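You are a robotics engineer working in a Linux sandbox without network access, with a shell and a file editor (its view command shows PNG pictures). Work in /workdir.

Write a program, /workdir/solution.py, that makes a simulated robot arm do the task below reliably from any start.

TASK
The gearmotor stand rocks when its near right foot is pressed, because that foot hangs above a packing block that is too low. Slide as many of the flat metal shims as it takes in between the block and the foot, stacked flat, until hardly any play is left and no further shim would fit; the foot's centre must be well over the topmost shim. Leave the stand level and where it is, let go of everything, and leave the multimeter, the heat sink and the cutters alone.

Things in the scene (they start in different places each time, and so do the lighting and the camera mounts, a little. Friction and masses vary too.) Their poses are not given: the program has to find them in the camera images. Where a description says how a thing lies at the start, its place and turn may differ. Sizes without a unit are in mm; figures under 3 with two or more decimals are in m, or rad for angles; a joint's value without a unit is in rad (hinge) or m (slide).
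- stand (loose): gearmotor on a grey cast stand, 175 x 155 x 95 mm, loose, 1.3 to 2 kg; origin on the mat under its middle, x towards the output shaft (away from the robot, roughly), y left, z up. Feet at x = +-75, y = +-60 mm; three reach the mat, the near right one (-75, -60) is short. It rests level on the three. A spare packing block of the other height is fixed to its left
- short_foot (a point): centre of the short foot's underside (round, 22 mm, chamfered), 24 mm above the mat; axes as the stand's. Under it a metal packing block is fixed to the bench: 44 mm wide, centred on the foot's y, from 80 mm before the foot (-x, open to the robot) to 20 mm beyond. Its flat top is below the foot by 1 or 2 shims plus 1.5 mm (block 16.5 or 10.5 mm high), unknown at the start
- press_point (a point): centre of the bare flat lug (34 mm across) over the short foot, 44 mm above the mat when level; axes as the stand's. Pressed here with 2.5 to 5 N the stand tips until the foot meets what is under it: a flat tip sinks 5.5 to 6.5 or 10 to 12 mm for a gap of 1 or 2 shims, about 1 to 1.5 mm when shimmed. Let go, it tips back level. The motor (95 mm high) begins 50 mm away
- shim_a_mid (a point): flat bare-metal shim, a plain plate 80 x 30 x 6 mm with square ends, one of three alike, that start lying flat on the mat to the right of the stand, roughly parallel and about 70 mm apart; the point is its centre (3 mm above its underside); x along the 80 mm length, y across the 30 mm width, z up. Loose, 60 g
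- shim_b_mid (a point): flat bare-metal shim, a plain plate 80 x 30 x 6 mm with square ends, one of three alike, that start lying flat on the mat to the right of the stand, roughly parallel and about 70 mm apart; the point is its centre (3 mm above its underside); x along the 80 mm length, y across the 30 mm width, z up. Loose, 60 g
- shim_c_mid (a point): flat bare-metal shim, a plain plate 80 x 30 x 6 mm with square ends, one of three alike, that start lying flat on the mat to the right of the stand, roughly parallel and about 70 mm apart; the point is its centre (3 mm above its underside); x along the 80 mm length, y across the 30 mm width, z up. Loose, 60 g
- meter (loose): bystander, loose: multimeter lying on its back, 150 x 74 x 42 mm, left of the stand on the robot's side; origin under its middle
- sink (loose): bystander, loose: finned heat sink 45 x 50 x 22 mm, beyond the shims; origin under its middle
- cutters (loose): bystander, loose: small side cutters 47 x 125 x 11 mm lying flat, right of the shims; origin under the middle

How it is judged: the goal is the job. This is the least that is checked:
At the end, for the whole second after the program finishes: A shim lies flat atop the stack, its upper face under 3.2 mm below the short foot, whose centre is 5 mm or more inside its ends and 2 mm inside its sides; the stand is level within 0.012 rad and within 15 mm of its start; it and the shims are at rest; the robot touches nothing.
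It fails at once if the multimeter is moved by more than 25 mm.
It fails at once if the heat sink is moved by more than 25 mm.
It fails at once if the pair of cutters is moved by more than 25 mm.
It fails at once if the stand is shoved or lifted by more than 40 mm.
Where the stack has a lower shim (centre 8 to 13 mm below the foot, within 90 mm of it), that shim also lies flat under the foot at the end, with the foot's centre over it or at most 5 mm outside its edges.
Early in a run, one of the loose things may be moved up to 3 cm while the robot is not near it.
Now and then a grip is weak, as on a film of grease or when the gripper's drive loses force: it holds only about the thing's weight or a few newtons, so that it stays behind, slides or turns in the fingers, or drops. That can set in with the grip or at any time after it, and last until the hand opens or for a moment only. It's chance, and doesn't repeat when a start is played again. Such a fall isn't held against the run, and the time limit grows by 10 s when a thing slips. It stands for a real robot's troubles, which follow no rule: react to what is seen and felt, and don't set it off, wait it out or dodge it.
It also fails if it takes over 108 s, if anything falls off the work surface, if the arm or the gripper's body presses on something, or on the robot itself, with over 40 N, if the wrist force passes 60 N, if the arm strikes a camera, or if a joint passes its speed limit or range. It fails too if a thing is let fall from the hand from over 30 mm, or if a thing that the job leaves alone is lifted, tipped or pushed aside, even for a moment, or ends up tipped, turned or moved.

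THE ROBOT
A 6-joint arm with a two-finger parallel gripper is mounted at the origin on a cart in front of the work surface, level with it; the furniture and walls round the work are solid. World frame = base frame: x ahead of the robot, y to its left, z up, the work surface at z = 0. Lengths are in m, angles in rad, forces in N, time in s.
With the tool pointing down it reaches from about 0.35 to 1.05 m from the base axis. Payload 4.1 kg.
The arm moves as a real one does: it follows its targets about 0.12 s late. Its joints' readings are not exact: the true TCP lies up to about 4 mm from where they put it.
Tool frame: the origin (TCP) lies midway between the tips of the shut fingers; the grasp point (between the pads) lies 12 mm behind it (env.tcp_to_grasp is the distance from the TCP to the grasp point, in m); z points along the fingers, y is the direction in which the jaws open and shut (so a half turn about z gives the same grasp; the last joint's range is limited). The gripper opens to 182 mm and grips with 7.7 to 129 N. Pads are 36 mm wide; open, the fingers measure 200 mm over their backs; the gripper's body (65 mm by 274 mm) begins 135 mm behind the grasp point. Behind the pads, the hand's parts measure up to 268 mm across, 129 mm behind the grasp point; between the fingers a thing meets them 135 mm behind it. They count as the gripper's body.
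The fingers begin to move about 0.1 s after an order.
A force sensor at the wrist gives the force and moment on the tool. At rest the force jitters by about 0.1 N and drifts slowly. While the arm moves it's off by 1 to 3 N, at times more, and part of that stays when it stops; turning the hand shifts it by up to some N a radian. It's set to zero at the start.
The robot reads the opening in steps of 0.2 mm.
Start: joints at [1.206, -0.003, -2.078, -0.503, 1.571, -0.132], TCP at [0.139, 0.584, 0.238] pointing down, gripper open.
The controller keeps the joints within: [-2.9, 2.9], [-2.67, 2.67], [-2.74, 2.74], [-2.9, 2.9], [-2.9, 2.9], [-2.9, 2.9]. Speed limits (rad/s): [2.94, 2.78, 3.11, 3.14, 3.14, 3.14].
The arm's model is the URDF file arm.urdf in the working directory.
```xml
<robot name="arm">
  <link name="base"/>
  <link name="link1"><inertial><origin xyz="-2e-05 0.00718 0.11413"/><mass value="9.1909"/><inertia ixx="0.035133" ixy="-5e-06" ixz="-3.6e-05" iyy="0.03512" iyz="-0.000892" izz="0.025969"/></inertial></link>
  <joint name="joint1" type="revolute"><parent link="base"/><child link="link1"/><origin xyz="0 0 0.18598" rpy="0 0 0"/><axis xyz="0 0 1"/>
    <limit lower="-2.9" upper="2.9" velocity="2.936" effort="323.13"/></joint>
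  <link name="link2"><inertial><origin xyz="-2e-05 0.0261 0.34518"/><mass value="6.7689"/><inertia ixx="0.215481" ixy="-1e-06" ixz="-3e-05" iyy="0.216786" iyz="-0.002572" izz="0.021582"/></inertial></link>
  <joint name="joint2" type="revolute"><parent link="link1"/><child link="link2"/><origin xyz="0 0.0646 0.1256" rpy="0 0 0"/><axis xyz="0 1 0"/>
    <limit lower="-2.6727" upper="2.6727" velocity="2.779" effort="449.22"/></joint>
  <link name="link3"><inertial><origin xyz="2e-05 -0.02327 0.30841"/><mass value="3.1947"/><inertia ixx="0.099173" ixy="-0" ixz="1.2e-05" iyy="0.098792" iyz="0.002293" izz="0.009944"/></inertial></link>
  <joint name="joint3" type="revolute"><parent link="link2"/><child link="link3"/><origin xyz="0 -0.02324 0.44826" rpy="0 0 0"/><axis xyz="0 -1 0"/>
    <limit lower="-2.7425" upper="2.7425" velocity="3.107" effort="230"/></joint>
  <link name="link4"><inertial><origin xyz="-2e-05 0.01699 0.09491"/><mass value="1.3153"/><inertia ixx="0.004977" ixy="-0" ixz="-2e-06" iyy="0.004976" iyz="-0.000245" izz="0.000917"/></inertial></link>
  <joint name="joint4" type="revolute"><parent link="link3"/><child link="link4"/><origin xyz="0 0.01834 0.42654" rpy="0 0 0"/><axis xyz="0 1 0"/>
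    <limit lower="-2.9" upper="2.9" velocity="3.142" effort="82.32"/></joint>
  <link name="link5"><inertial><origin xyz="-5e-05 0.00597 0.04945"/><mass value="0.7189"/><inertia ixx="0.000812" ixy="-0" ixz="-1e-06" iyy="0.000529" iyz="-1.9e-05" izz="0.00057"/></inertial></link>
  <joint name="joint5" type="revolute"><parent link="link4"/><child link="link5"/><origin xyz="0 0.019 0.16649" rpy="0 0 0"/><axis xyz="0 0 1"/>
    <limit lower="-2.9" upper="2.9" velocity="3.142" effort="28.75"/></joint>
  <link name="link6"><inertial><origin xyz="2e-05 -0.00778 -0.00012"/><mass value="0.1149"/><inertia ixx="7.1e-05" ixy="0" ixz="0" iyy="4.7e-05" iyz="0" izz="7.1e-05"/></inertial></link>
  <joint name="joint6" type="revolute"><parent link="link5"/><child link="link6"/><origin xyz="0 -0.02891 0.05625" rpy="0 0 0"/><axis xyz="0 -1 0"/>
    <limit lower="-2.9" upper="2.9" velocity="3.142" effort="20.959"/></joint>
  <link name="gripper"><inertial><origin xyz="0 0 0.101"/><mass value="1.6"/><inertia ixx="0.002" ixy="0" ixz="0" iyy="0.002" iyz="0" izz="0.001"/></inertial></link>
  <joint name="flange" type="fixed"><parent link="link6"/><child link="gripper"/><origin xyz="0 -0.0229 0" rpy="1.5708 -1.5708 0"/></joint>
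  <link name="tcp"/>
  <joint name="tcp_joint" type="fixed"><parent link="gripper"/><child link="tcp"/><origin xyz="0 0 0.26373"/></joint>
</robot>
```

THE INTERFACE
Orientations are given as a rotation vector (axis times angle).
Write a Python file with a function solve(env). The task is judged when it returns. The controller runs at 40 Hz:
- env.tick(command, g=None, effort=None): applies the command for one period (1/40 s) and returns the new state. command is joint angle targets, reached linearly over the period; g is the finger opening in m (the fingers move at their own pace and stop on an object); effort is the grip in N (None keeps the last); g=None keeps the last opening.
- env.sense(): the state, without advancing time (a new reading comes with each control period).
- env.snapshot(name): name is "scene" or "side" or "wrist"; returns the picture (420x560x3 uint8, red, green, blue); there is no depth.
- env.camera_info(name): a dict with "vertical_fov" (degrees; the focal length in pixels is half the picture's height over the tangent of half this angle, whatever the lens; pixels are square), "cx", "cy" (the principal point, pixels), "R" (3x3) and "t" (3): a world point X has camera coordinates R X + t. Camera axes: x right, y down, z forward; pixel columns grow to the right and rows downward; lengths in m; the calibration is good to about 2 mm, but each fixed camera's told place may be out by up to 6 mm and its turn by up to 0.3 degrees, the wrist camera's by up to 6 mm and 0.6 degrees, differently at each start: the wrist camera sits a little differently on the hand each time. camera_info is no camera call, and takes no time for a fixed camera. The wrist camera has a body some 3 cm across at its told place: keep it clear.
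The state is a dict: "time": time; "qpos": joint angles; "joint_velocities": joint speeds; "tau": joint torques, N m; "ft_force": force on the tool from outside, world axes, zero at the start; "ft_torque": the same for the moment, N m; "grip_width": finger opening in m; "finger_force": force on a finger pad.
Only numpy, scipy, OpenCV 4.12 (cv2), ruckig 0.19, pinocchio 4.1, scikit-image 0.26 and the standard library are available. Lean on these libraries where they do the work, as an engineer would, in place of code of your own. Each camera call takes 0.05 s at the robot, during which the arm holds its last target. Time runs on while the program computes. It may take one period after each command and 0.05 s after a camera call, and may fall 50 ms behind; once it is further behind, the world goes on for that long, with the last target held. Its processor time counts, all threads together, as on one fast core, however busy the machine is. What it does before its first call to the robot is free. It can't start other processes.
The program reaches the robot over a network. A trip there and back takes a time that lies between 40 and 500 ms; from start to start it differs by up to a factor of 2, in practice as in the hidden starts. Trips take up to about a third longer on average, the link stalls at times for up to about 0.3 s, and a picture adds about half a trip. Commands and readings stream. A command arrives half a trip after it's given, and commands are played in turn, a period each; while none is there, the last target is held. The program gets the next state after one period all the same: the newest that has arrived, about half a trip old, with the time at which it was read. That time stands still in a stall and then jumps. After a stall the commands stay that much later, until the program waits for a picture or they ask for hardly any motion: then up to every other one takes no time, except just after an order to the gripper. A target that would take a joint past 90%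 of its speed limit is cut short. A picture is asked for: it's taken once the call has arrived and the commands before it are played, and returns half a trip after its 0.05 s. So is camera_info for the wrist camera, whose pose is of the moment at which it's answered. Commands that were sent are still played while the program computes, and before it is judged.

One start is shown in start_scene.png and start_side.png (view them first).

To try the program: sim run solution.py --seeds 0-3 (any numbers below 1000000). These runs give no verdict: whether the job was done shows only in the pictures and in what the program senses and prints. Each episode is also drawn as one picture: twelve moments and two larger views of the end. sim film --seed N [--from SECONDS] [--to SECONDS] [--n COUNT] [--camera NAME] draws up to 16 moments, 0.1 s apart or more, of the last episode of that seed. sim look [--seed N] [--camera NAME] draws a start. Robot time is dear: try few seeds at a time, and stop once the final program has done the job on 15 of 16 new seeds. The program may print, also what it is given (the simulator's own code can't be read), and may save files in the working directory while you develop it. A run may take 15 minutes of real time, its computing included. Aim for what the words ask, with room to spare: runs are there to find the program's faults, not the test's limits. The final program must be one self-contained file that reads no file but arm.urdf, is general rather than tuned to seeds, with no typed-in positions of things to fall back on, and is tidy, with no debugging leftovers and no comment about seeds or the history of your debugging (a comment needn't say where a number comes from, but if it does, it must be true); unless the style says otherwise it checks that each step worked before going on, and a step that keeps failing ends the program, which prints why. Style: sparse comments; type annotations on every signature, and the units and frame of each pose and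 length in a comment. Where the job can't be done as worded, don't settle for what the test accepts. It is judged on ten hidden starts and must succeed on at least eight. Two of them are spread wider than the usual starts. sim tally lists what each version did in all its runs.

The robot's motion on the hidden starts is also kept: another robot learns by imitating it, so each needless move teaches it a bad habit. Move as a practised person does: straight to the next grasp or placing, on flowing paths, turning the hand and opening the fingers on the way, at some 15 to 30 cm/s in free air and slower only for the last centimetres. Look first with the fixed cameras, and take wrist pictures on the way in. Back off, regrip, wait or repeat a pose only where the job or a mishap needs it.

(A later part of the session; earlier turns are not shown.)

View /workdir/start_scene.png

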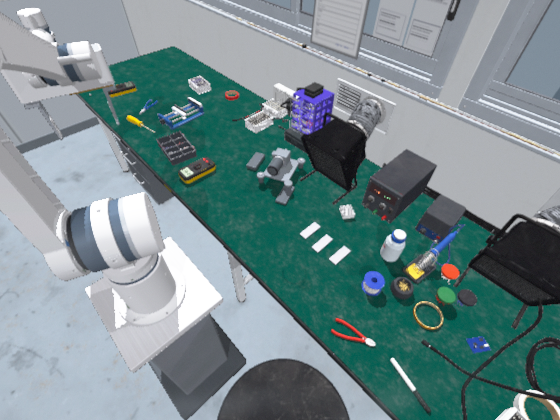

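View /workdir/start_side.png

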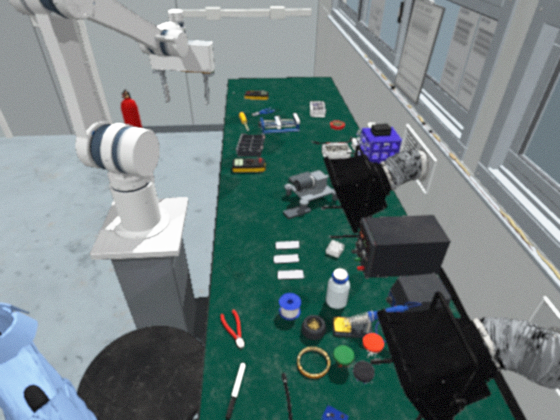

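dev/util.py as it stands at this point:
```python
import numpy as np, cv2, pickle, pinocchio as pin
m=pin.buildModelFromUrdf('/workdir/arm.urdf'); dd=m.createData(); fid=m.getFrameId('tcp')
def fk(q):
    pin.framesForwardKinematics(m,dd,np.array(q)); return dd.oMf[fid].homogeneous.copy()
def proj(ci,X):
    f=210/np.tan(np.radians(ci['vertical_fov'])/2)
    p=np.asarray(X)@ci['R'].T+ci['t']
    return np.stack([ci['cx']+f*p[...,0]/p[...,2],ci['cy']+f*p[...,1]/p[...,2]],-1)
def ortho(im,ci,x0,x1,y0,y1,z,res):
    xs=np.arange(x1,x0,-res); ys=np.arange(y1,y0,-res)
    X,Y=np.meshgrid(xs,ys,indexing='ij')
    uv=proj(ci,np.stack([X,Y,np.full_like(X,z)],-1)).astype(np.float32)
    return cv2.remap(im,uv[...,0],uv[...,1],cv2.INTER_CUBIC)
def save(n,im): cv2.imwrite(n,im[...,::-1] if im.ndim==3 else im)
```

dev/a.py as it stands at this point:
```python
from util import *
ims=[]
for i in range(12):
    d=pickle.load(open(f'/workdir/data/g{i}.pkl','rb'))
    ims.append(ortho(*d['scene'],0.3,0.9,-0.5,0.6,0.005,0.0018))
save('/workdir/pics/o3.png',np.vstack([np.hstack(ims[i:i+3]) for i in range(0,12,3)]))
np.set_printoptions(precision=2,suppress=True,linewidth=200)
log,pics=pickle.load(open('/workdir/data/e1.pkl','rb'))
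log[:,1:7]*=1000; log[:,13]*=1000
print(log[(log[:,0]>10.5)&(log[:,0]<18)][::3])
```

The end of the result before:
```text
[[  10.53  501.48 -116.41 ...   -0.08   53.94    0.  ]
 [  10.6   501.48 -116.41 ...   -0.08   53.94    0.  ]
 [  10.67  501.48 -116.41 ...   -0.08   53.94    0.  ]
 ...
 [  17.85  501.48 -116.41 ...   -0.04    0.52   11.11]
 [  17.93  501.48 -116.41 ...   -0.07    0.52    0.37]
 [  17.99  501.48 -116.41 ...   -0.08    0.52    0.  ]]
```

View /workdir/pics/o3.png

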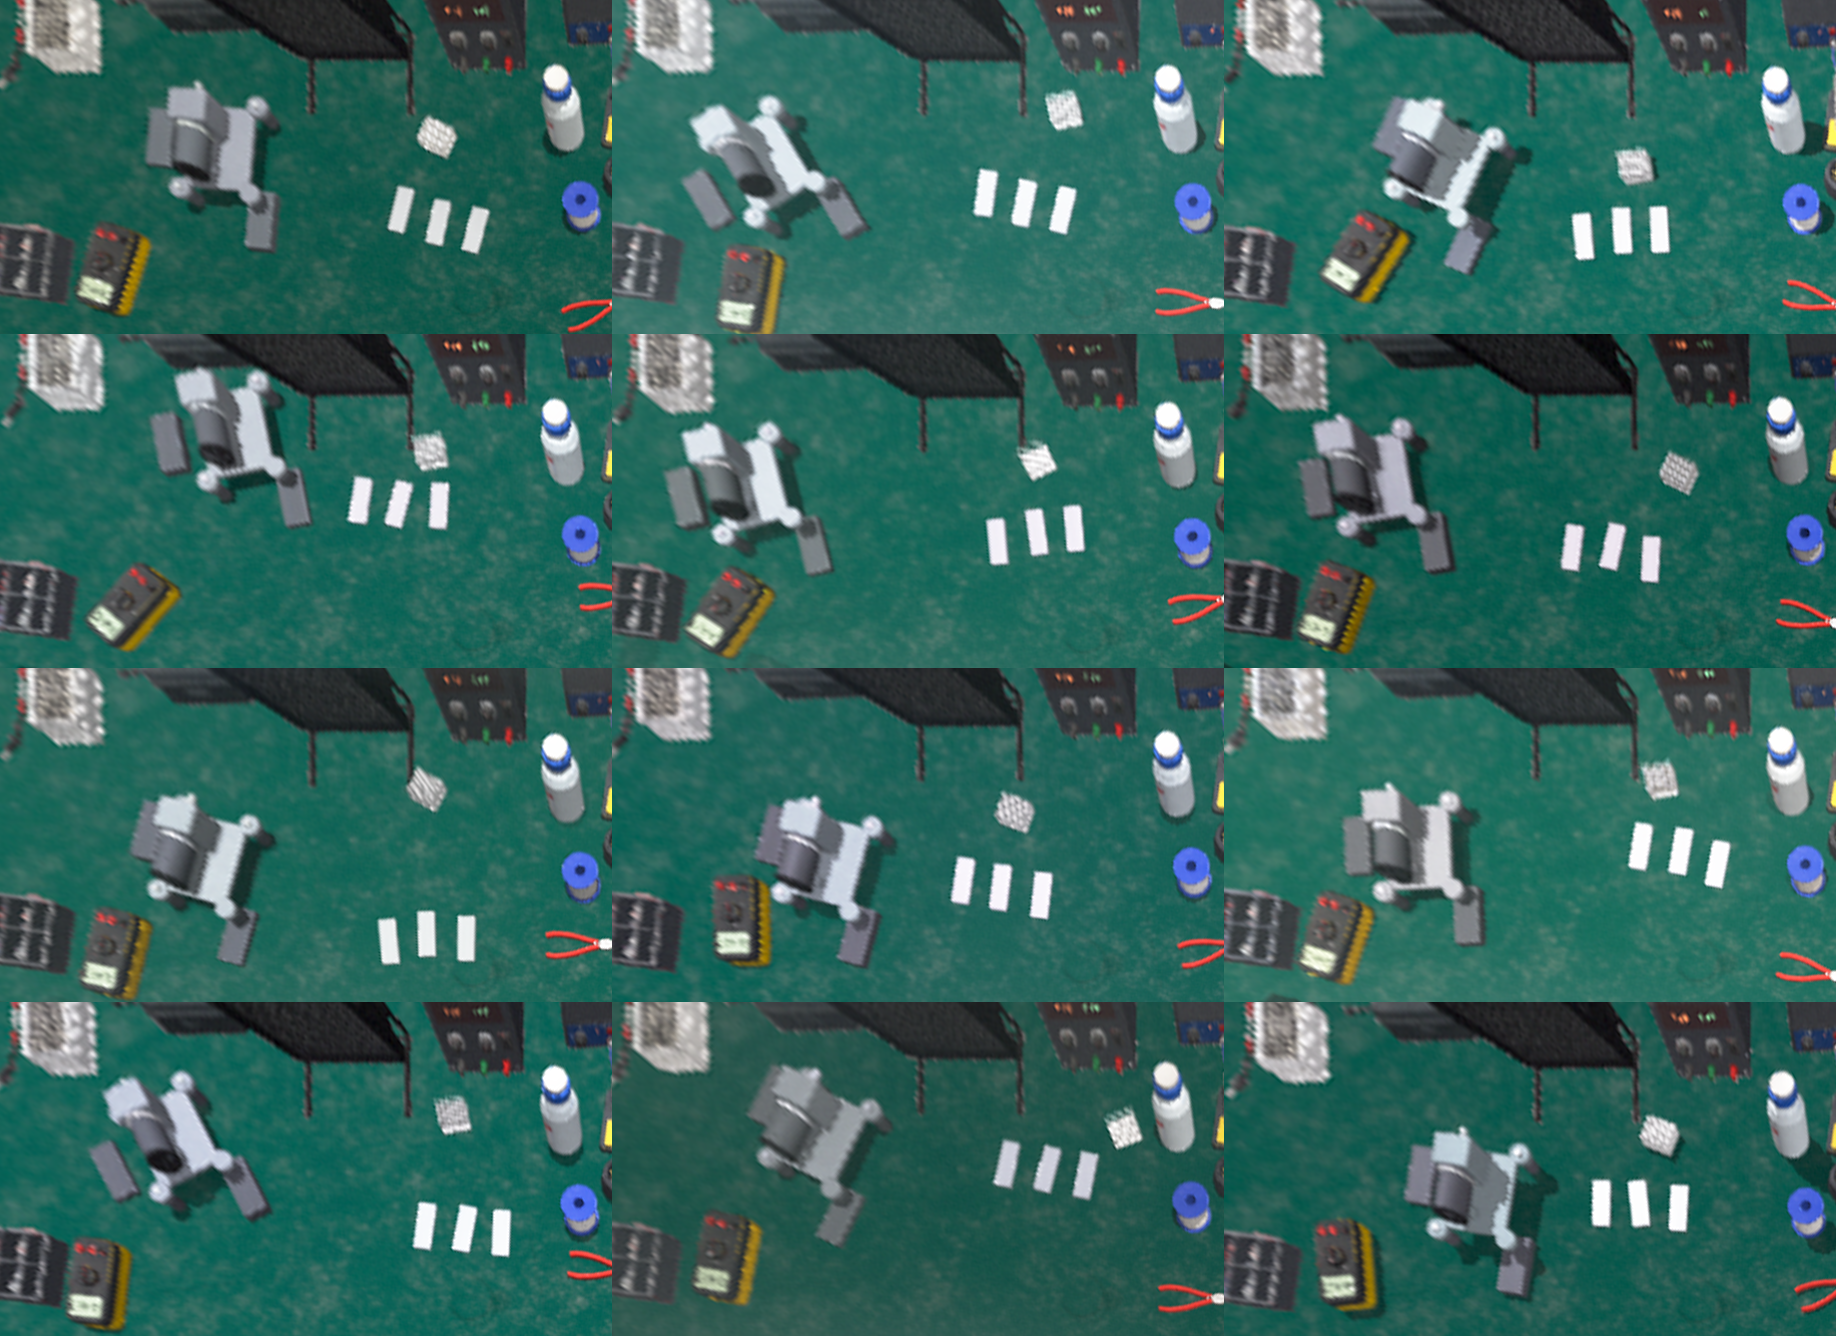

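```bash
cd /workdir/dev; cat > a.py <<'E'
from util import *
np.set_printoptions(precision=2,suppress=True,linewidth=200,threshold=100000)
log,pics=pickle.load(open('/workdir/data/e1.pkl','rb'))
log[:,1:7]*=1000; log[:,13]*=1000
print(log[(log[:,0]>11.3)&(log[:,0]<12.3)][::4][:,[0,1,3,4,6,7,8,9,13,14]])
print(log[(log[:,0]>12.3)&(log[:,0]<17)][::2][:,[0,1,3,4,6,7,8,9,13,14]])
print(log[(log[:,0]>19)&(log[:,0]<26)][::6][:,[0,1,2,3,4,5,6,7,8,9,13,14]])
ims=[]
for i in range(12):
    d=pickle.load(open(f'/workdir/data/g{i}.pkl','rb'))
    ims.append(d['wrist'][0][180:320])
    ci=d['wrist'][1];C=np.eye(4);C[:3,:3]=ci['R'];C[:3,3]=ci['t']
    print((np.linalg.inv(fk(d['s']['qpos']))@np.linalg.inv(C))[:3,3]*1000,ci['cx'],ci['cy'],ci['vertical_fov'])
a=np.vstack([np.hstack(ims[i:i+3]) for i in range(0,12,3)])
b=np.hstack([cv2.resize(pics[k][0][190:310,200:410],None,fx=4,fy=4,interpolation=cv2.INTER_CUBIC) for k in (3,9)])
save('/workdir/pics/o.png',np.vstack([a,b]))
E
python a.py
```

View /workdir/pics/o.png

```text
[[ 11.74 501.48  12.   501.5   11.95   5.13  -7.59  -0.23  53.94   0.  ]
 [ 11.84 501.48  12.   501.48  11.93   5.1   -7.68  -0.21  53.94   0.  ]
 [ 11.95 501.48  12.   501.47  11.92   5.19  -7.61  -0.36  53.94   0.  ]
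 [ 12.05 501.48  12.   501.48  11.92   5.03  -7.54  -0.22  53.94   0.  ]
 [ 12.15 501.48  11.92 501.47  11.94   5.18  -7.55  -0.19  53.94   0.  ]
 [ 12.23 501.48  11.62 501.45  11.92   5.2   -7.44  -0.18  53.94   0.  ]]
[[ 12.32 501.48  11.4  501.48  11.94   5.11  -7.51  -0.21  53.94   0.  ]
 [ 12.37 501.48  11.25 501.48  11.95   5.32  -7.58  -0.18  53.94   0.  ]
 [ 12.41 501.48  11.1  501.49  11.95   5.04  -7.51  -0.27  53.94   0.  ]
 [ 12.47 501.48  10.95 501.46  11.93   5.17  -7.42  -0.13  53.94   0.  ]
 [ 12.53 501.48  10.8  501.44  11.91   5.1   -7.52  -0.72  53.94   0.  ]
 [ 12.57 501.48  10.65 501.8   12.19   5.29  -7.33   0.09  53.94   0.  ]
 [ 12.62 501.48  10.5  502.02  12.38   5.21  -7.5    0.03  53.94   0.  ]
 [ 12.68 501.48  10.35 502.07  12.29   5.24  -7.49  -0.03  53.94   0.  ]
 [ 12.72 501.48  10.2  502.03  12.01   5.23  -7.37   0.05  53.94   0.  ]
 [ 12.78 501.48  10.05 501.85  11.62   5.16  -7.33  -0.19  53.94   0.  ]
 [ 12.82 501.48   9.9  501.79  11.34   5.28  -7.45  -0.27  53.94   0.  ]
 [ 12.87 501.48   9.75 501.71  11.03   5.26  -7.52  -0.04  53.94   0.  ]
 [ 12.93 501.48   9.6  501.63  10.68   5.34  -7.56  -0.13  53.94   0.  ]
 [ 12.97 501.48   9.45 501.61  10.52   5.4   -7.69   0.15  53.94   0.  ]
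 [ 13.03 501.48   9.3  501.59  10.28   5.4   -7.77  -0.07  53.94   0.  ]
 [ 13.07 501.48   9.15 501.6   10.13   5.54  -7.52  -0.16  53.94   0.  ]
 [ 13.12 501.48   9.   501.63  10.     5.43  -7.52   0.03  53.94   0.  ]
 [ 13.17 501.48   8.85 501.64   9.87   5.36  -7.4    0.16  53.94   0.  ]
 [ 13.22 501.48   8.7  501.67   9.74   5.32  -7.56   0.1   53.94   0.  ]
 [ 13.28 501.48   8.55 501.65   9.54   5.35  -7.58  -0.2   53.94   0.  ]
 [ 13.32 501.48   8.4  501.63   9.36   5.24  -7.73  -0.07  53.94   0.  ]
 [ 13.38 501.48   8.25 501.66   9.24   5.38  -7.55  -0.02  53.94   0.  ]
 [ 13.43 501.48   8.1  501.67   9.1    5.23  -7.5    0.11  53.94   0.  ]
 [ 13.47 501.48   7.95 501.68   8.94   5.06  -7.61   0.02  53.94   0.  ]
 [ 13.53 501.48   7.8  501.68   8.8    5.22  -7.58   0.14  53.94   0.  ]
 [ 13.57 501.48   7.65 501.68   8.66   4.96  -7.46  -0.    53.94   0.  ]
 [ 13.62 501.48   7.5  501.69   8.5    5.1   -7.63  -0.04  53.94   0.  ]
 [ 13.66 501.48   7.35 501.72   8.42   5.3   -7.68   0.11  53.94   0.05]
 [ 13.72 501.48   7.27 501.77   8.28   1.69  -6.75   5.39  53.94   2.68]
 [ 13.78 501.48   7.27 501.79   8.23   2.05  -7.1    9.02  53.94   4.53]
 [ 13.82 501.48   7.27 501.74   8.17   2.47  -7.35   9.98  53.94   4.98]
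 [ 13.88 501.48   7.27 501.81   8.16   0.8   -6.98  12.76  53.94   6.32]
 [ 13.93 501.48   7.27 501.75   8.02  -1.38  -6.71  16.23  53.94   8.01]
 [ 13.97 501.48   7.27 501.81   8.    -3.12  -6.4   18.71  53.94   9.31]
 [ 14.03 501.48   7.27 501.82   7.98  -3.9   -6.2   20.11  53.94  10.05]
 [ 14.07 501.48   7.27 501.86   8.01  -3.82  -6.2   19.94  53.94   9.98]
 [ 14.12 501.48   7.27 501.82   7.99  -3.9   -6.18  19.88  53.94   9.94]
 [ 14.18 501.48   7.27 501.88   8.    -3.91  -6.09  19.83  53.94   9.92]
 [ 14.22 501.48   7.28 501.86   8.    -3.81  -6.04  19.84  53.94   9.91]
 [ 14.28 501.48   7.31 501.84   7.98  -3.82  -6.2   19.91  53.94   9.91]
 [ 14.32 501.48   7.4  501.86   8.    -3.94  -6.09  19.94  53.94   9.91]
 [ 14.37 501.48   7.58 501.85   8.    -3.97  -6.13  19.93  53.94   9.91]
 [ 14.43 501.48   7.83 501.86   8.    -3.81  -6.18  19.76  53.94   9.91]
 [ 14.47 501.48   8.12 501.86   8.    -3.81  -6.22  19.88  53.94   9.91]
 [ 14.53 501.48   8.43 501.86   8.01  -3.95  -6.2   19.96  53.94   9.91]
 [ 14.57 501.48   8.72 501.84   7.99  -3.8   -6.19  19.98  53.94   9.91]
 [ 14.62 501.48   8.97 501.85   8.    -3.84  -6.29  19.74  53.94   9.92]
 [ 14.68 501.48   9.15 501.83   7.99  -3.84  -6.2   19.8   53.94   9.91]
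 [ 14.72 501.48   9.24 501.86   8.01  -3.78  -6.29  19.94  53.94   9.91]
 [ 14.78 501.48   9.27 501.84   7.99  -3.77  -6.21  19.78  53.94   9.91]
 [ 14.82 501.48   9.27 501.86   7.98  -3.93  -6.21  19.78  53.94   9.91]
 [ 14.87 501.48   9.27 501.83   7.99  -3.94  -6.04  19.79  53.94   9.91]
 [ 14.93 501.48   9.27 501.81   7.97  -3.74  -6.2   19.78  53.94   9.91]
 [ 14.97 501.48   9.27 501.81   7.97  -3.84  -6.15  19.84  53.94   9.91]
 [ 15.03 501.48   9.27 501.86   8.    -3.93  -6.25  19.92  53.94   9.91]
 [ 15.07 501.48   9.27 501.82   7.98  -3.9   -6.1   19.77  53.94   9.91]
 [ 15.6  501.48   9.27 501.83   7.98  -3.93  -6.44  19.97  53.94   9.91]
 [ 15.66 501.48   9.27 501.84   7.99  -3.8   -6.18  19.66  53.94   9.91]
 [ 15.71 501.48   9.27 501.82   7.98  -3.8   -6.07  19.92  53.94   9.91]
 [ 15.75 501.48   9.27 501.84   7.99  -3.8   -6.29  19.72  53.94   9.91]
 [ 15.81 501.48   9.27 501.82   7.98  -3.87  -6.42  19.86  53.94   9.91]
 [ 15.86 501.48   9.27 501.84   8.    -4.15  -8.99  19.53  53.59   9.85]
 [ 15.91 501.48   9.27 501.55   8.04   1.05 -15.82  14.26  47.15   7.34]
 [ 15.96 501.48   9.27 501.54   8.07   1.48 -16.88  15.75  36.71   7.88]
 [ 16.01 501.48   9.27 501.52   8.05   2.12 -16.78  15.81  25.06   7.89]
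 [ 16.04 501.48   9.27 501.52   8.07   2.59 -17.25  15.61  16.88   7.82]
 [ 16.1  501.48   9.27 501.65   8.12   4.05  -8.83  21.53   5.39  10.7 ]
 [ 16.15 501.48   9.27 501.72   8.13   4.54  -6.7   22.15   2.09  11.13]
 [ 16.21 501.48   9.27 501.69   8.11   4.67  -5.8   22.26   0.7   11.21]
 [ 16.25 501.48   9.27 501.73   8.15   4.83  -6.16  22.15   0.52  11.13]
 [ 16.31 501.48   9.27 501.72   8.13   4.68  -6.32  22.26   0.52  11.12]
 [ 16.36 501.48   9.27 501.71   8.13   4.81  -6.01  22.3    0.52  11.11]
 [ 16.4  501.48   9.27 501.7    8.1    4.61  -6.17  22.18   0.52  11.12]
 [ 16.4  501.48   9.27 501.7    8.1    4.61  -6.17  22.18   0.52  11.12]
 [ 16.51 501.48   9.27 501.69   8.12   4.65  -6.08  22.2    0.52  11.11]
 [ 16.56 501.48   9.27 501.73   8.16   4.65  -6.18  22.22   0.52  11.12]
 [ 16.61 501.48   9.27 501.75   8.16   4.81  -6.06  22.09   0.52  11.11]
 [ 16.64 501.48   9.27 501.65   8.07   4.66  -6.04  22.33   0.52  11.11]
 [ 16.71 501.48   9.27 501.7    8.11   4.86  -6.05  22.36   0.52  11.11]
 [ 16.75 501.48   9.27 501.7    8.12   4.61  -5.97  22.26   0.52  11.11]
 [ 16.81 501.48   9.27 501.7    8.11   4.51  -5.93  22.2    0.52  11.11]
 [ 16.86 501.48   9.27 501.75   8.15   4.72  -6.13  22.3    0.52  11.11]
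 [ 16.91 501.48   9.27 501.67   8.11   4.81  -6.12  22.34   0.52  11.11]
 [ 16.96 501.48   9.27 501.69   8.11   4.7   -6.07  22.23   0.52  11.11]]
[[  19.07  501.48 -116.4    44.27  501.76 -116.56   44.98    5.4    -7.82   -0.08    0.52    0.  ]
 [  19.23  500.61 -113.08   44.27  501.81 -116.58   45.01    5.31   -7.35    0.17    0.52    0.  ]
 [  19.38  496.76  -98.39   44.27  501.82 -116.58   45.02    5.26   -7.37    0.09    0.52    0.  ]
 [  19.53  489.2   -69.6    44.27  501.96 -116.08   45.04    4.88   -8.87   -0.09    0.52    0.  ]
 [  19.68  478.57  -29.08   44.27  496.87  -99.82   43.      5.4    -8.48   -0.9     0.52    0.  ]
 [  19.82  466.37   17.43   44.27  488.43  -70.58   42.81    4.9    -8.48   -0.62    0.52    0.  ]
 [  19.98  454.49   62.71   44.27  478.47  -30.59   43.21    5.65   -8.65   -0.07    0.52    0.  ]
 [  20.13  444.75   99.83   44.27  466.67   14.76   43.26    5.93   -7.98   -0.24    0.52    0.  ]
 [  20.27  438.42  123.97   44.27  456.07   55.24   43.29    5.27   -7.39    0.19    0.52    0.  ]
 [  20.43  435.72  134.26   44.27  445.09   97.4    43.33    4.94   -5.65    0.13    0.52    0.  ]
 [  20.58  435.38  135.54   44.27  438.51  122.17   43.29    5.44   -5.74   -0.      0.52    0.  ]
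 [  20.73  435.38  135.54   44.27  436.11  133.45   43.9     4.89   -5.75   -0.22    0.52    0.  ]
 [  21.38  435.38  135.54   44.26  435.01  135.14   44.07    5.27   -6.64    0.01    0.52    0.  ]
 [  21.52  435.38  135.54   41.19  435.46  135.19   44.39    5.22   -6.64    0.14    0.52    0.  ]
 [  21.68  435.38  135.54   32.56  435.56  135.21   44.45    4.44   -6.7    -1.05    0.52    0.  ]
 [  21.83  435.38  135.54   25.31  438.52  136.23   44.33    6.04   -6.21    1.45    0.52    0.  ]
 [  21.98  435.38  135.54   24.    436.14  136.07   33.11    4.94   -6.75   -0.05    0.52    0.  ]
 [  22.13  435.38  135.54   24.    433.87  135.76   23.74    5.25   -6.82   -0.86    0.52    0.  ]
 [  22.28  435.38  135.54   24.    434.42  135.85   22.97    5.36   -6.6    -0.04    0.52    0.  ]
 [  22.42  435.38  135.54   23.78  434.53  135.87   23.06    5.35   -6.66    0.02    0.52    0.  ]
 [  22.57  435.38  135.54   23.33  434.53  135.86   23.05    5.43   -6.75   -0.01    0.52    0.  ]
 [  22.73  435.38  135.54   22.88  434.75  135.9    23.21    5.2    -6.46    0.21    0.52    0.  ]
 [  22.88  435.38  135.54   22.43  435.5   136.     23.75    5.42   -6.38   -0.04    0.52    0.  ]
 [  23.03  435.38  135.54   21.98  436.18  136.09   24.23    5.2    -6.66    0.11    0.52    0.  ]
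 [  23.18  435.38  135.54   21.53  436.08  136.06   23.61    5.01   -6.66   -0.06    0.52    0.  ]
 [  23.32  435.38  135.54   21.08  435.7   136.     22.47    5.17   -6.55   -0.06    0.52    0.  ]
 [  23.47  435.38  135.54   20.63  435.57  136.     21.77    5.22   -6.77   -0.03    0.52    0.  ]
 [  23.63  435.38  135.54   20.18  435.67  136.     21.3     5.39   -6.78   -0.01    0.52    0.  ]
 [  23.77  435.38  135.54   19.73  435.71  136.02   20.88    5.32   -6.65    0.17    0.52    0.  ]
 [  23.93  435.38  135.54   19.28  435.77  136.04   20.4     5.39   -6.73   -0.16    0.52    0.  ]
 [  24.06  435.38  135.54   18.83  434.85  135.92   19.62    5.2    -6.75   -0.51    0.52    0.  ]
 [  24.06  435.38  135.54   18.38  434.85  135.92   19.62    5.2    -6.75   -0.51    0.52    0.  ]
 [  24.38  435.38  135.54   17.93  434.7   135.91   18.82    5.45   -6.97   -0.23    0.52    0.  ]
 [  24.53  435.38  135.54   17.48  434.96  135.9    18.98    5.54   -6.87    0.19    0.52    0.  ]
 [  24.68  435.38  135.54   17.03  434.9   135.89   18.39    5.25   -6.53   -0.01    0.52    0.  ]
 [  24.82  435.38  135.54   16.58  434.87  135.89   17.89    5.26   -6.57   -0.18    0.52    0.  ]
 [  24.98  435.38  135.54   16.13  435.01  135.94   17.52    5.25   -6.7     0.04    0.52    0.  ]
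 [  25.12  435.38  135.54   15.68  435.09  135.93   17.14    5.31   -6.77   -0.06    0.52    0.  ]
 [  25.27  435.38  135.54   15.23  435.19  135.93   16.75    5.21   -6.7     0.03    0.52    0.  ]
 [  25.44  435.38  135.54   14.78  435.23  135.96   16.26    5.31   -6.63   -0.12    0.52    0.  ]
 [  25.58  435.38  135.54   14.33  435.26  135.95   15.83    5.54   -6.68   -0.2     0.52    0.  ]
 [  25.73  435.38  135.54   13.88  435.39  135.84   15.44    5.17   -6.69    0.35    0.52    0.  ]
 [  25.88  435.38  135.54   13.43  435.69  135.19   15.03    5.32   -6.71    0.12    0.52    0.  ]]
[  66.21  -11.77 -242.26] 281.6969896451084 205.87679248472233 52.00100197024202
[  66.2   -11.78 -242.22] 281.6969896451084 205.87679248472233 52.00100197024202
[  66.2   -11.75 -242.26] 281.6969896451084 205.87679248472233 52.00100197024202
[  66.21  -11.76 -242.27] 281.6969896451084 205.87679248472233 52.00100197024202
[  66.21  -11.77 -242.26] 281.6969896451084 205.87679248472233 52.00100197024202
[  66.2   -11.76 -242.23] 281.6969896451084 205.87679248472233 52.00100197024202
[  66.21  -11.8  -242.25] 281.6969896451084 205.87679248472233 52.00100197024202
[  66.21  -11.8  -242.23] 281.6969896451084 205.87679248472233 52.00100197024202
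[  66.22  -11.77 -242.3 ] 281.6969896451084 205.87679248472233 52.00100197024202
[  66.19  -11.75 -242.23] 281.6969896451084 205.87679248472233 52.00100197024202
[  66.2   -11.77 -242.29] 281.6969896451084 205.87679248472233 52.00100197024202
[  66.21  -11.76 -242.27] 281.6969896451084 205.87679248472233 52.00100197024202
```

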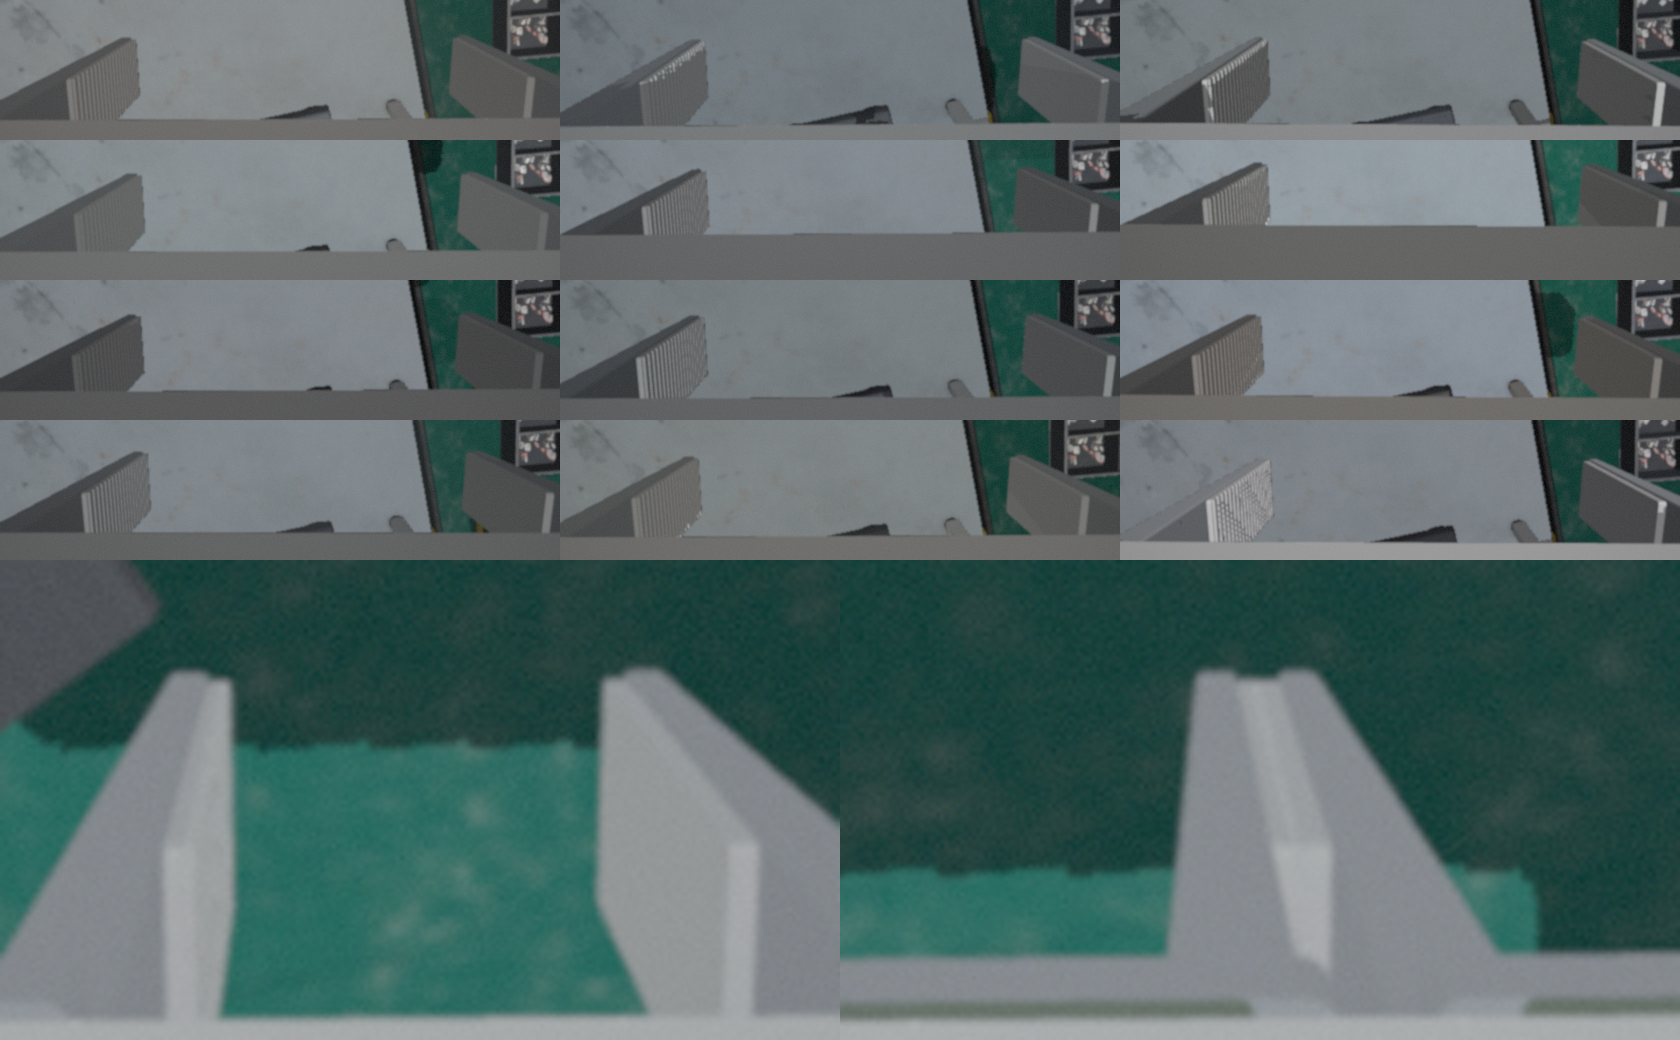

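```bash
cd /workdir; cat > dev/exp2.py <<'E'
import numpy as np, pickle, pinocchio as pin, os
from scipy.spatial.transform import Rotation as Ro
m=pin.buildModelFromUrdf('arm.urdf'); dd=m.createData(); fid=m.getFrameId('tcp')
def fk(q):
    pin.framesForwardKinematics(m,dd,np.array(q)); return dd.oMf[fid].homogeneous.copy()
def rot(yaw,pitch=0):
    return Ro.from_euler('ZYX',[yaw,pitch,np.pi]).as_matrix()
def ik(p,q):
    R=rot(p[3],p[4]); q=q.copy()
    for i in range(6):
        T=fk(q); e=np.r_[p[:3]-T[:3,3],pin.log3(R@T[:3,:3].T)]
        if np.abs(e).max()<1e-7: break
        q+=np.linalg.solve(pin.computeFrameJacobian(m,dd,q,fid,pin.LOCAL_WORLD_ALIGNED),e)
    return q
def solve(env):
    s=env.sense(); q=s['qpos'].copy(); T=fk(q); p=np.r_[T[:3,3],np.arctan2(T[1,0],T[0,0]),0]
    log=[];tag=0
    def tick(pp,g=None,e=None):
        nonlocal q,p,s
        p=np.array(pp,float); q=ik(p,q); s=env.tick(q,g,e)
        log.append(np.r_[tag,s['time'],p[:3],fk(s['qpos'])[:3,3],q,s['qpos'],s['tau'],s['ft_force']])
    def move(t,T,g=None,e=None):
        nonlocal tag
        tag+=1
        a=p.copy(); t=np.array(t,float); n=int(T*40)
        for i in range(1,n+1):
            u=i/n; tick(a+(t-a)*(10*u**3-15*u**4+6*u**5),g,e)
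    def lin(d,T):
        nonlocal tag
        tag+=1
        n=int(T*40)
        for i in range(n): tick(p+np.r_[d,0,0]/n/1000)
    move([0.44,0.1,0.18,0,0],2.5,0.03)
    move([0.44,0.0,0.05,0,0],1.2)
    lin([0,0,-6],1.5); lin([0,0,0],0.8)
    lin([0,0,1],0.3); lin([0,0,0],1.5)
    lin([40,0,0],2); lin([0,0,0],1)
    move([0.44,0.0,0.05,0,0],1)
    lin([0,0,-6],1.5)
    lin([40,0,0],1.2); lin([0,0,0],1)
    lin([0,0,8],2); lin([0,0,0],1); lin([0,0,-8],2); lin([0,0,0],2)
    pickle.dump(np.array(log),open('/workdir/data/e2.pkl','wb'))
E
sim run dev/exp2.py --seeds 0; cd dev; cat > a.py <<'E'
from util import *
np.set_printoptions(precision=2,suppress=True,linewidth=200,threshold=100000)
L=pickle.load(open('/workdir/data/e2.pkl','rb'))
L=L[L[:,0]>=2]
def plot(series,H=260,W=1800):
    im=np.full((H,W,3),255,np.uint8); lo=min(s.min() for s in series); hi=max(s.max() for s in series)
    for i in np.nonzero(np.diff(L[:,0]))[0]: x=int(i/len(L)*W); cv2.line(im,(x,0),(x,H),(210,210,210))
    for s,c in zip(series,[(255,0,0),(0,150,0),(0,0,255),(0,0,0)]):
        cv2.polylines(im,[np.c_[np.arange(len(s))/len(s)*W,(hi-s)/(hi-lo)*(H-10)+5].astype(np.int32)],False,c,1,cv2.LINE_AA)
    cv2.putText(im,f'{hi:.2f}',(5,15),0,.5,(0,0,0));cv2.putText(im,f'{lo:.2f}',(5,H-5),0,.5,(0,0,0)); return im
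D=12
sh=lambda a:np.r_[np.repeat(a[:1],D,0),a[:-D]]
e=(L[:,14:20]-sh(L[:,8:14]))*1000
save('/workdir/pics/o.png',np.vstack([plot([np.clip(sh(L[:,4]),0,.056)*1e3,np.clip(L[:,7],0,.056)*1e3]),plot([sh(L[:,2])*1e3,L[:,5]*1e3]),
 plot([np.clip(e[:,k],-4,4) for k in (1,2,3)]+[0*e[:,0]]),plot([L[:,20+k]-L[:,20+k].mean() for k in (1,2,3)]),plot([np.clip(np.gradient(sh(L[:,8+k]))*40,-.1,.1) for k in (1,2,3)]),plot([L[:,26+k]-L[:,26+k].mean() for k in range(3)])]))
E
python a.py
```

View /workdir/pics/o.png

```text
seed 0: ran (23.9 s)
  peaks (forces smoothed over 0.04 s; joint_speed as a share of its limit): {'wrist_N': 2.1, 'joint_speed': 0.33}
seed 0 drawn, picture: /workdir/pics/film_15_0.png
1 run
```

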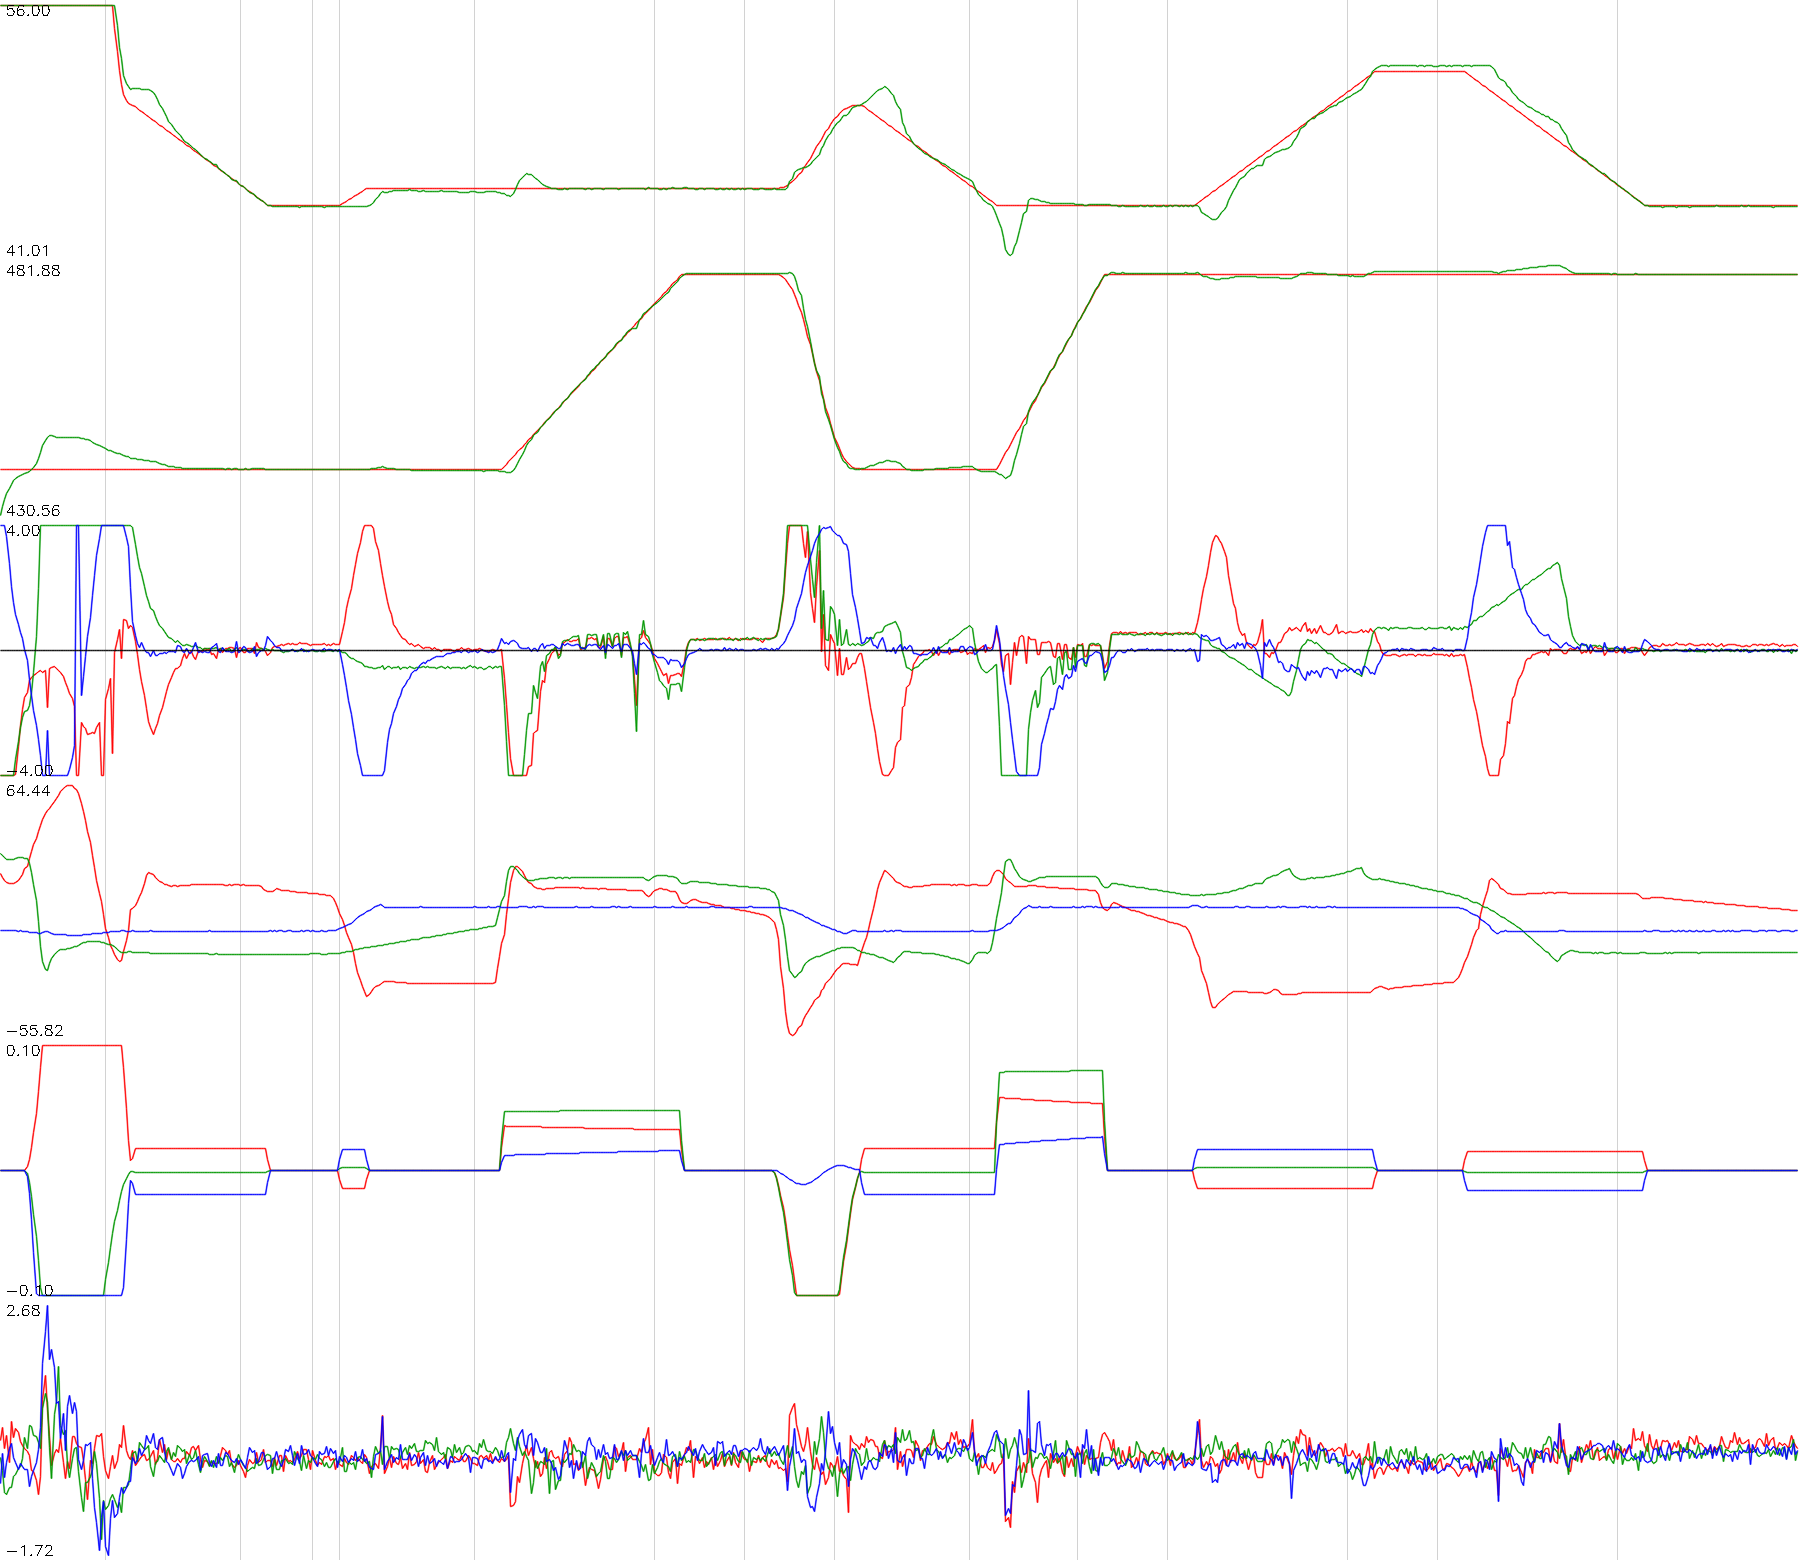

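```bash
cd /workdir/dev; cat > a.py <<'E'
from util import *
from scipy.signal import lfilter
np.set_printoptions(precision=3,suppress=True,linewidth=200,threshold=100000)
L=pickle.load(open('/workdir/data/e2.pkl','rb'))
t=L[:,1]; qc=L[:,8:14]; q=L[:,14:20]; tau=L[:,20:26]
G=np.array([pin.computeGeneralizedGravity(m,dd,x).copy() for x in q]); r=tau-G
print('dt',np.diff(t).max(), t[-1]/len(t))
v=np.gradient(q,axis=0)*40
for j in range(6):
    print(j,'fric',np.median(r[(v[:,j]>0.008),j]),np.median(r[(v[:,j]<-0.008),j]))
sel=np.nonzero((L[:,0]>=4)&(L[:,0]<=7)|(L[:,0]>=13))[0]
for j in (1,2,3):
  best=[]
  for D in np.arange(4,14,.5):
   for a in (0,.3,.5,.6,.7,.8):
    ref=np.interp(np.arange(len(t))-D,np.arange(len(t)),qc[:,j]); ref=lfilter([1-a],[1,-a],ref-ref[0])+ref[0]
    e=ref-q[:,j]; k=4
    I=np.cumsum(e)/40; de=np.gradient(e)*40
    X=np.c_[e,I,de,np.gradient(ref)*40]; dX=(X[k:]-X[:-k]); y=r[k:,j]-r[:-k,j]; s=sel[sel<len(y)]
    c,res,*_=np.linalg.lstsq(dX[s],y[s],rcond=None); best.append((np.sqrt(res[0]/len(s)),D,a,*c))
  print(j); print(np.array(sorted(best)[:4]))
E
python a.py
```

```text
dt 0.091700000000003 0.024888888888888887
0 fric 29.981572676250067 -41.2140894962854
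1 fric 23.935330722618872 -24.341256729002335
2 fric 18.63661384319404 -19.50494356274807
3 fric 5.768614823545184 -5.824839378279536
4 fric nan nan
5 fric 1.2050097951913685 -1.2031441524682251
1
[[    2.321     9.5       0.7    4807.512 16717.817   141.861   384.671]
 [    2.324    10.        0.6    4812.391 15801.801   135.879   324.995]
 [    2.335    10.5       0.6    4638.862 16760.59    139.785   406.451]
 [    2.336    10.5       0.5    4763.869 15700.57    134.194   320.563]]
2
[[   1.059   10.5      0.6   1752.523 7933.904   44.724  291.728]
 [   1.075   10.       0.7   1800.086 8038.636   46.314  313.613]
 [   1.076   11.       0.5   1715.182 8044.715   43.332  271.561]
 [   1.076   10.5      0.5   1840.895 7365.112   41.231  248.074]]
3
[[   0.247   10.       0.7    997.562 4495.018   23.04    17.542]
 [   0.249    9.5      0.7    996.532 4283.238   21.982    4.769]
 [   0.25    10.5      0.6    985.046 4348.398   22.269   14.289]
 [   0.251    8.       0.8   1010.889 4399.345   22.023  -14.767]]
numpy/_core/fromnumeric.py:3860: RuntimeWarning: Mean of empty slice.
  return _methods._mean(a, axis=axis, dtype=dtype,
numpy/_core/_methods.py:144: RuntimeWarning: invalid value encountered in scalar divide
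  ret = ret.dtype.type(ret / rcount)
```

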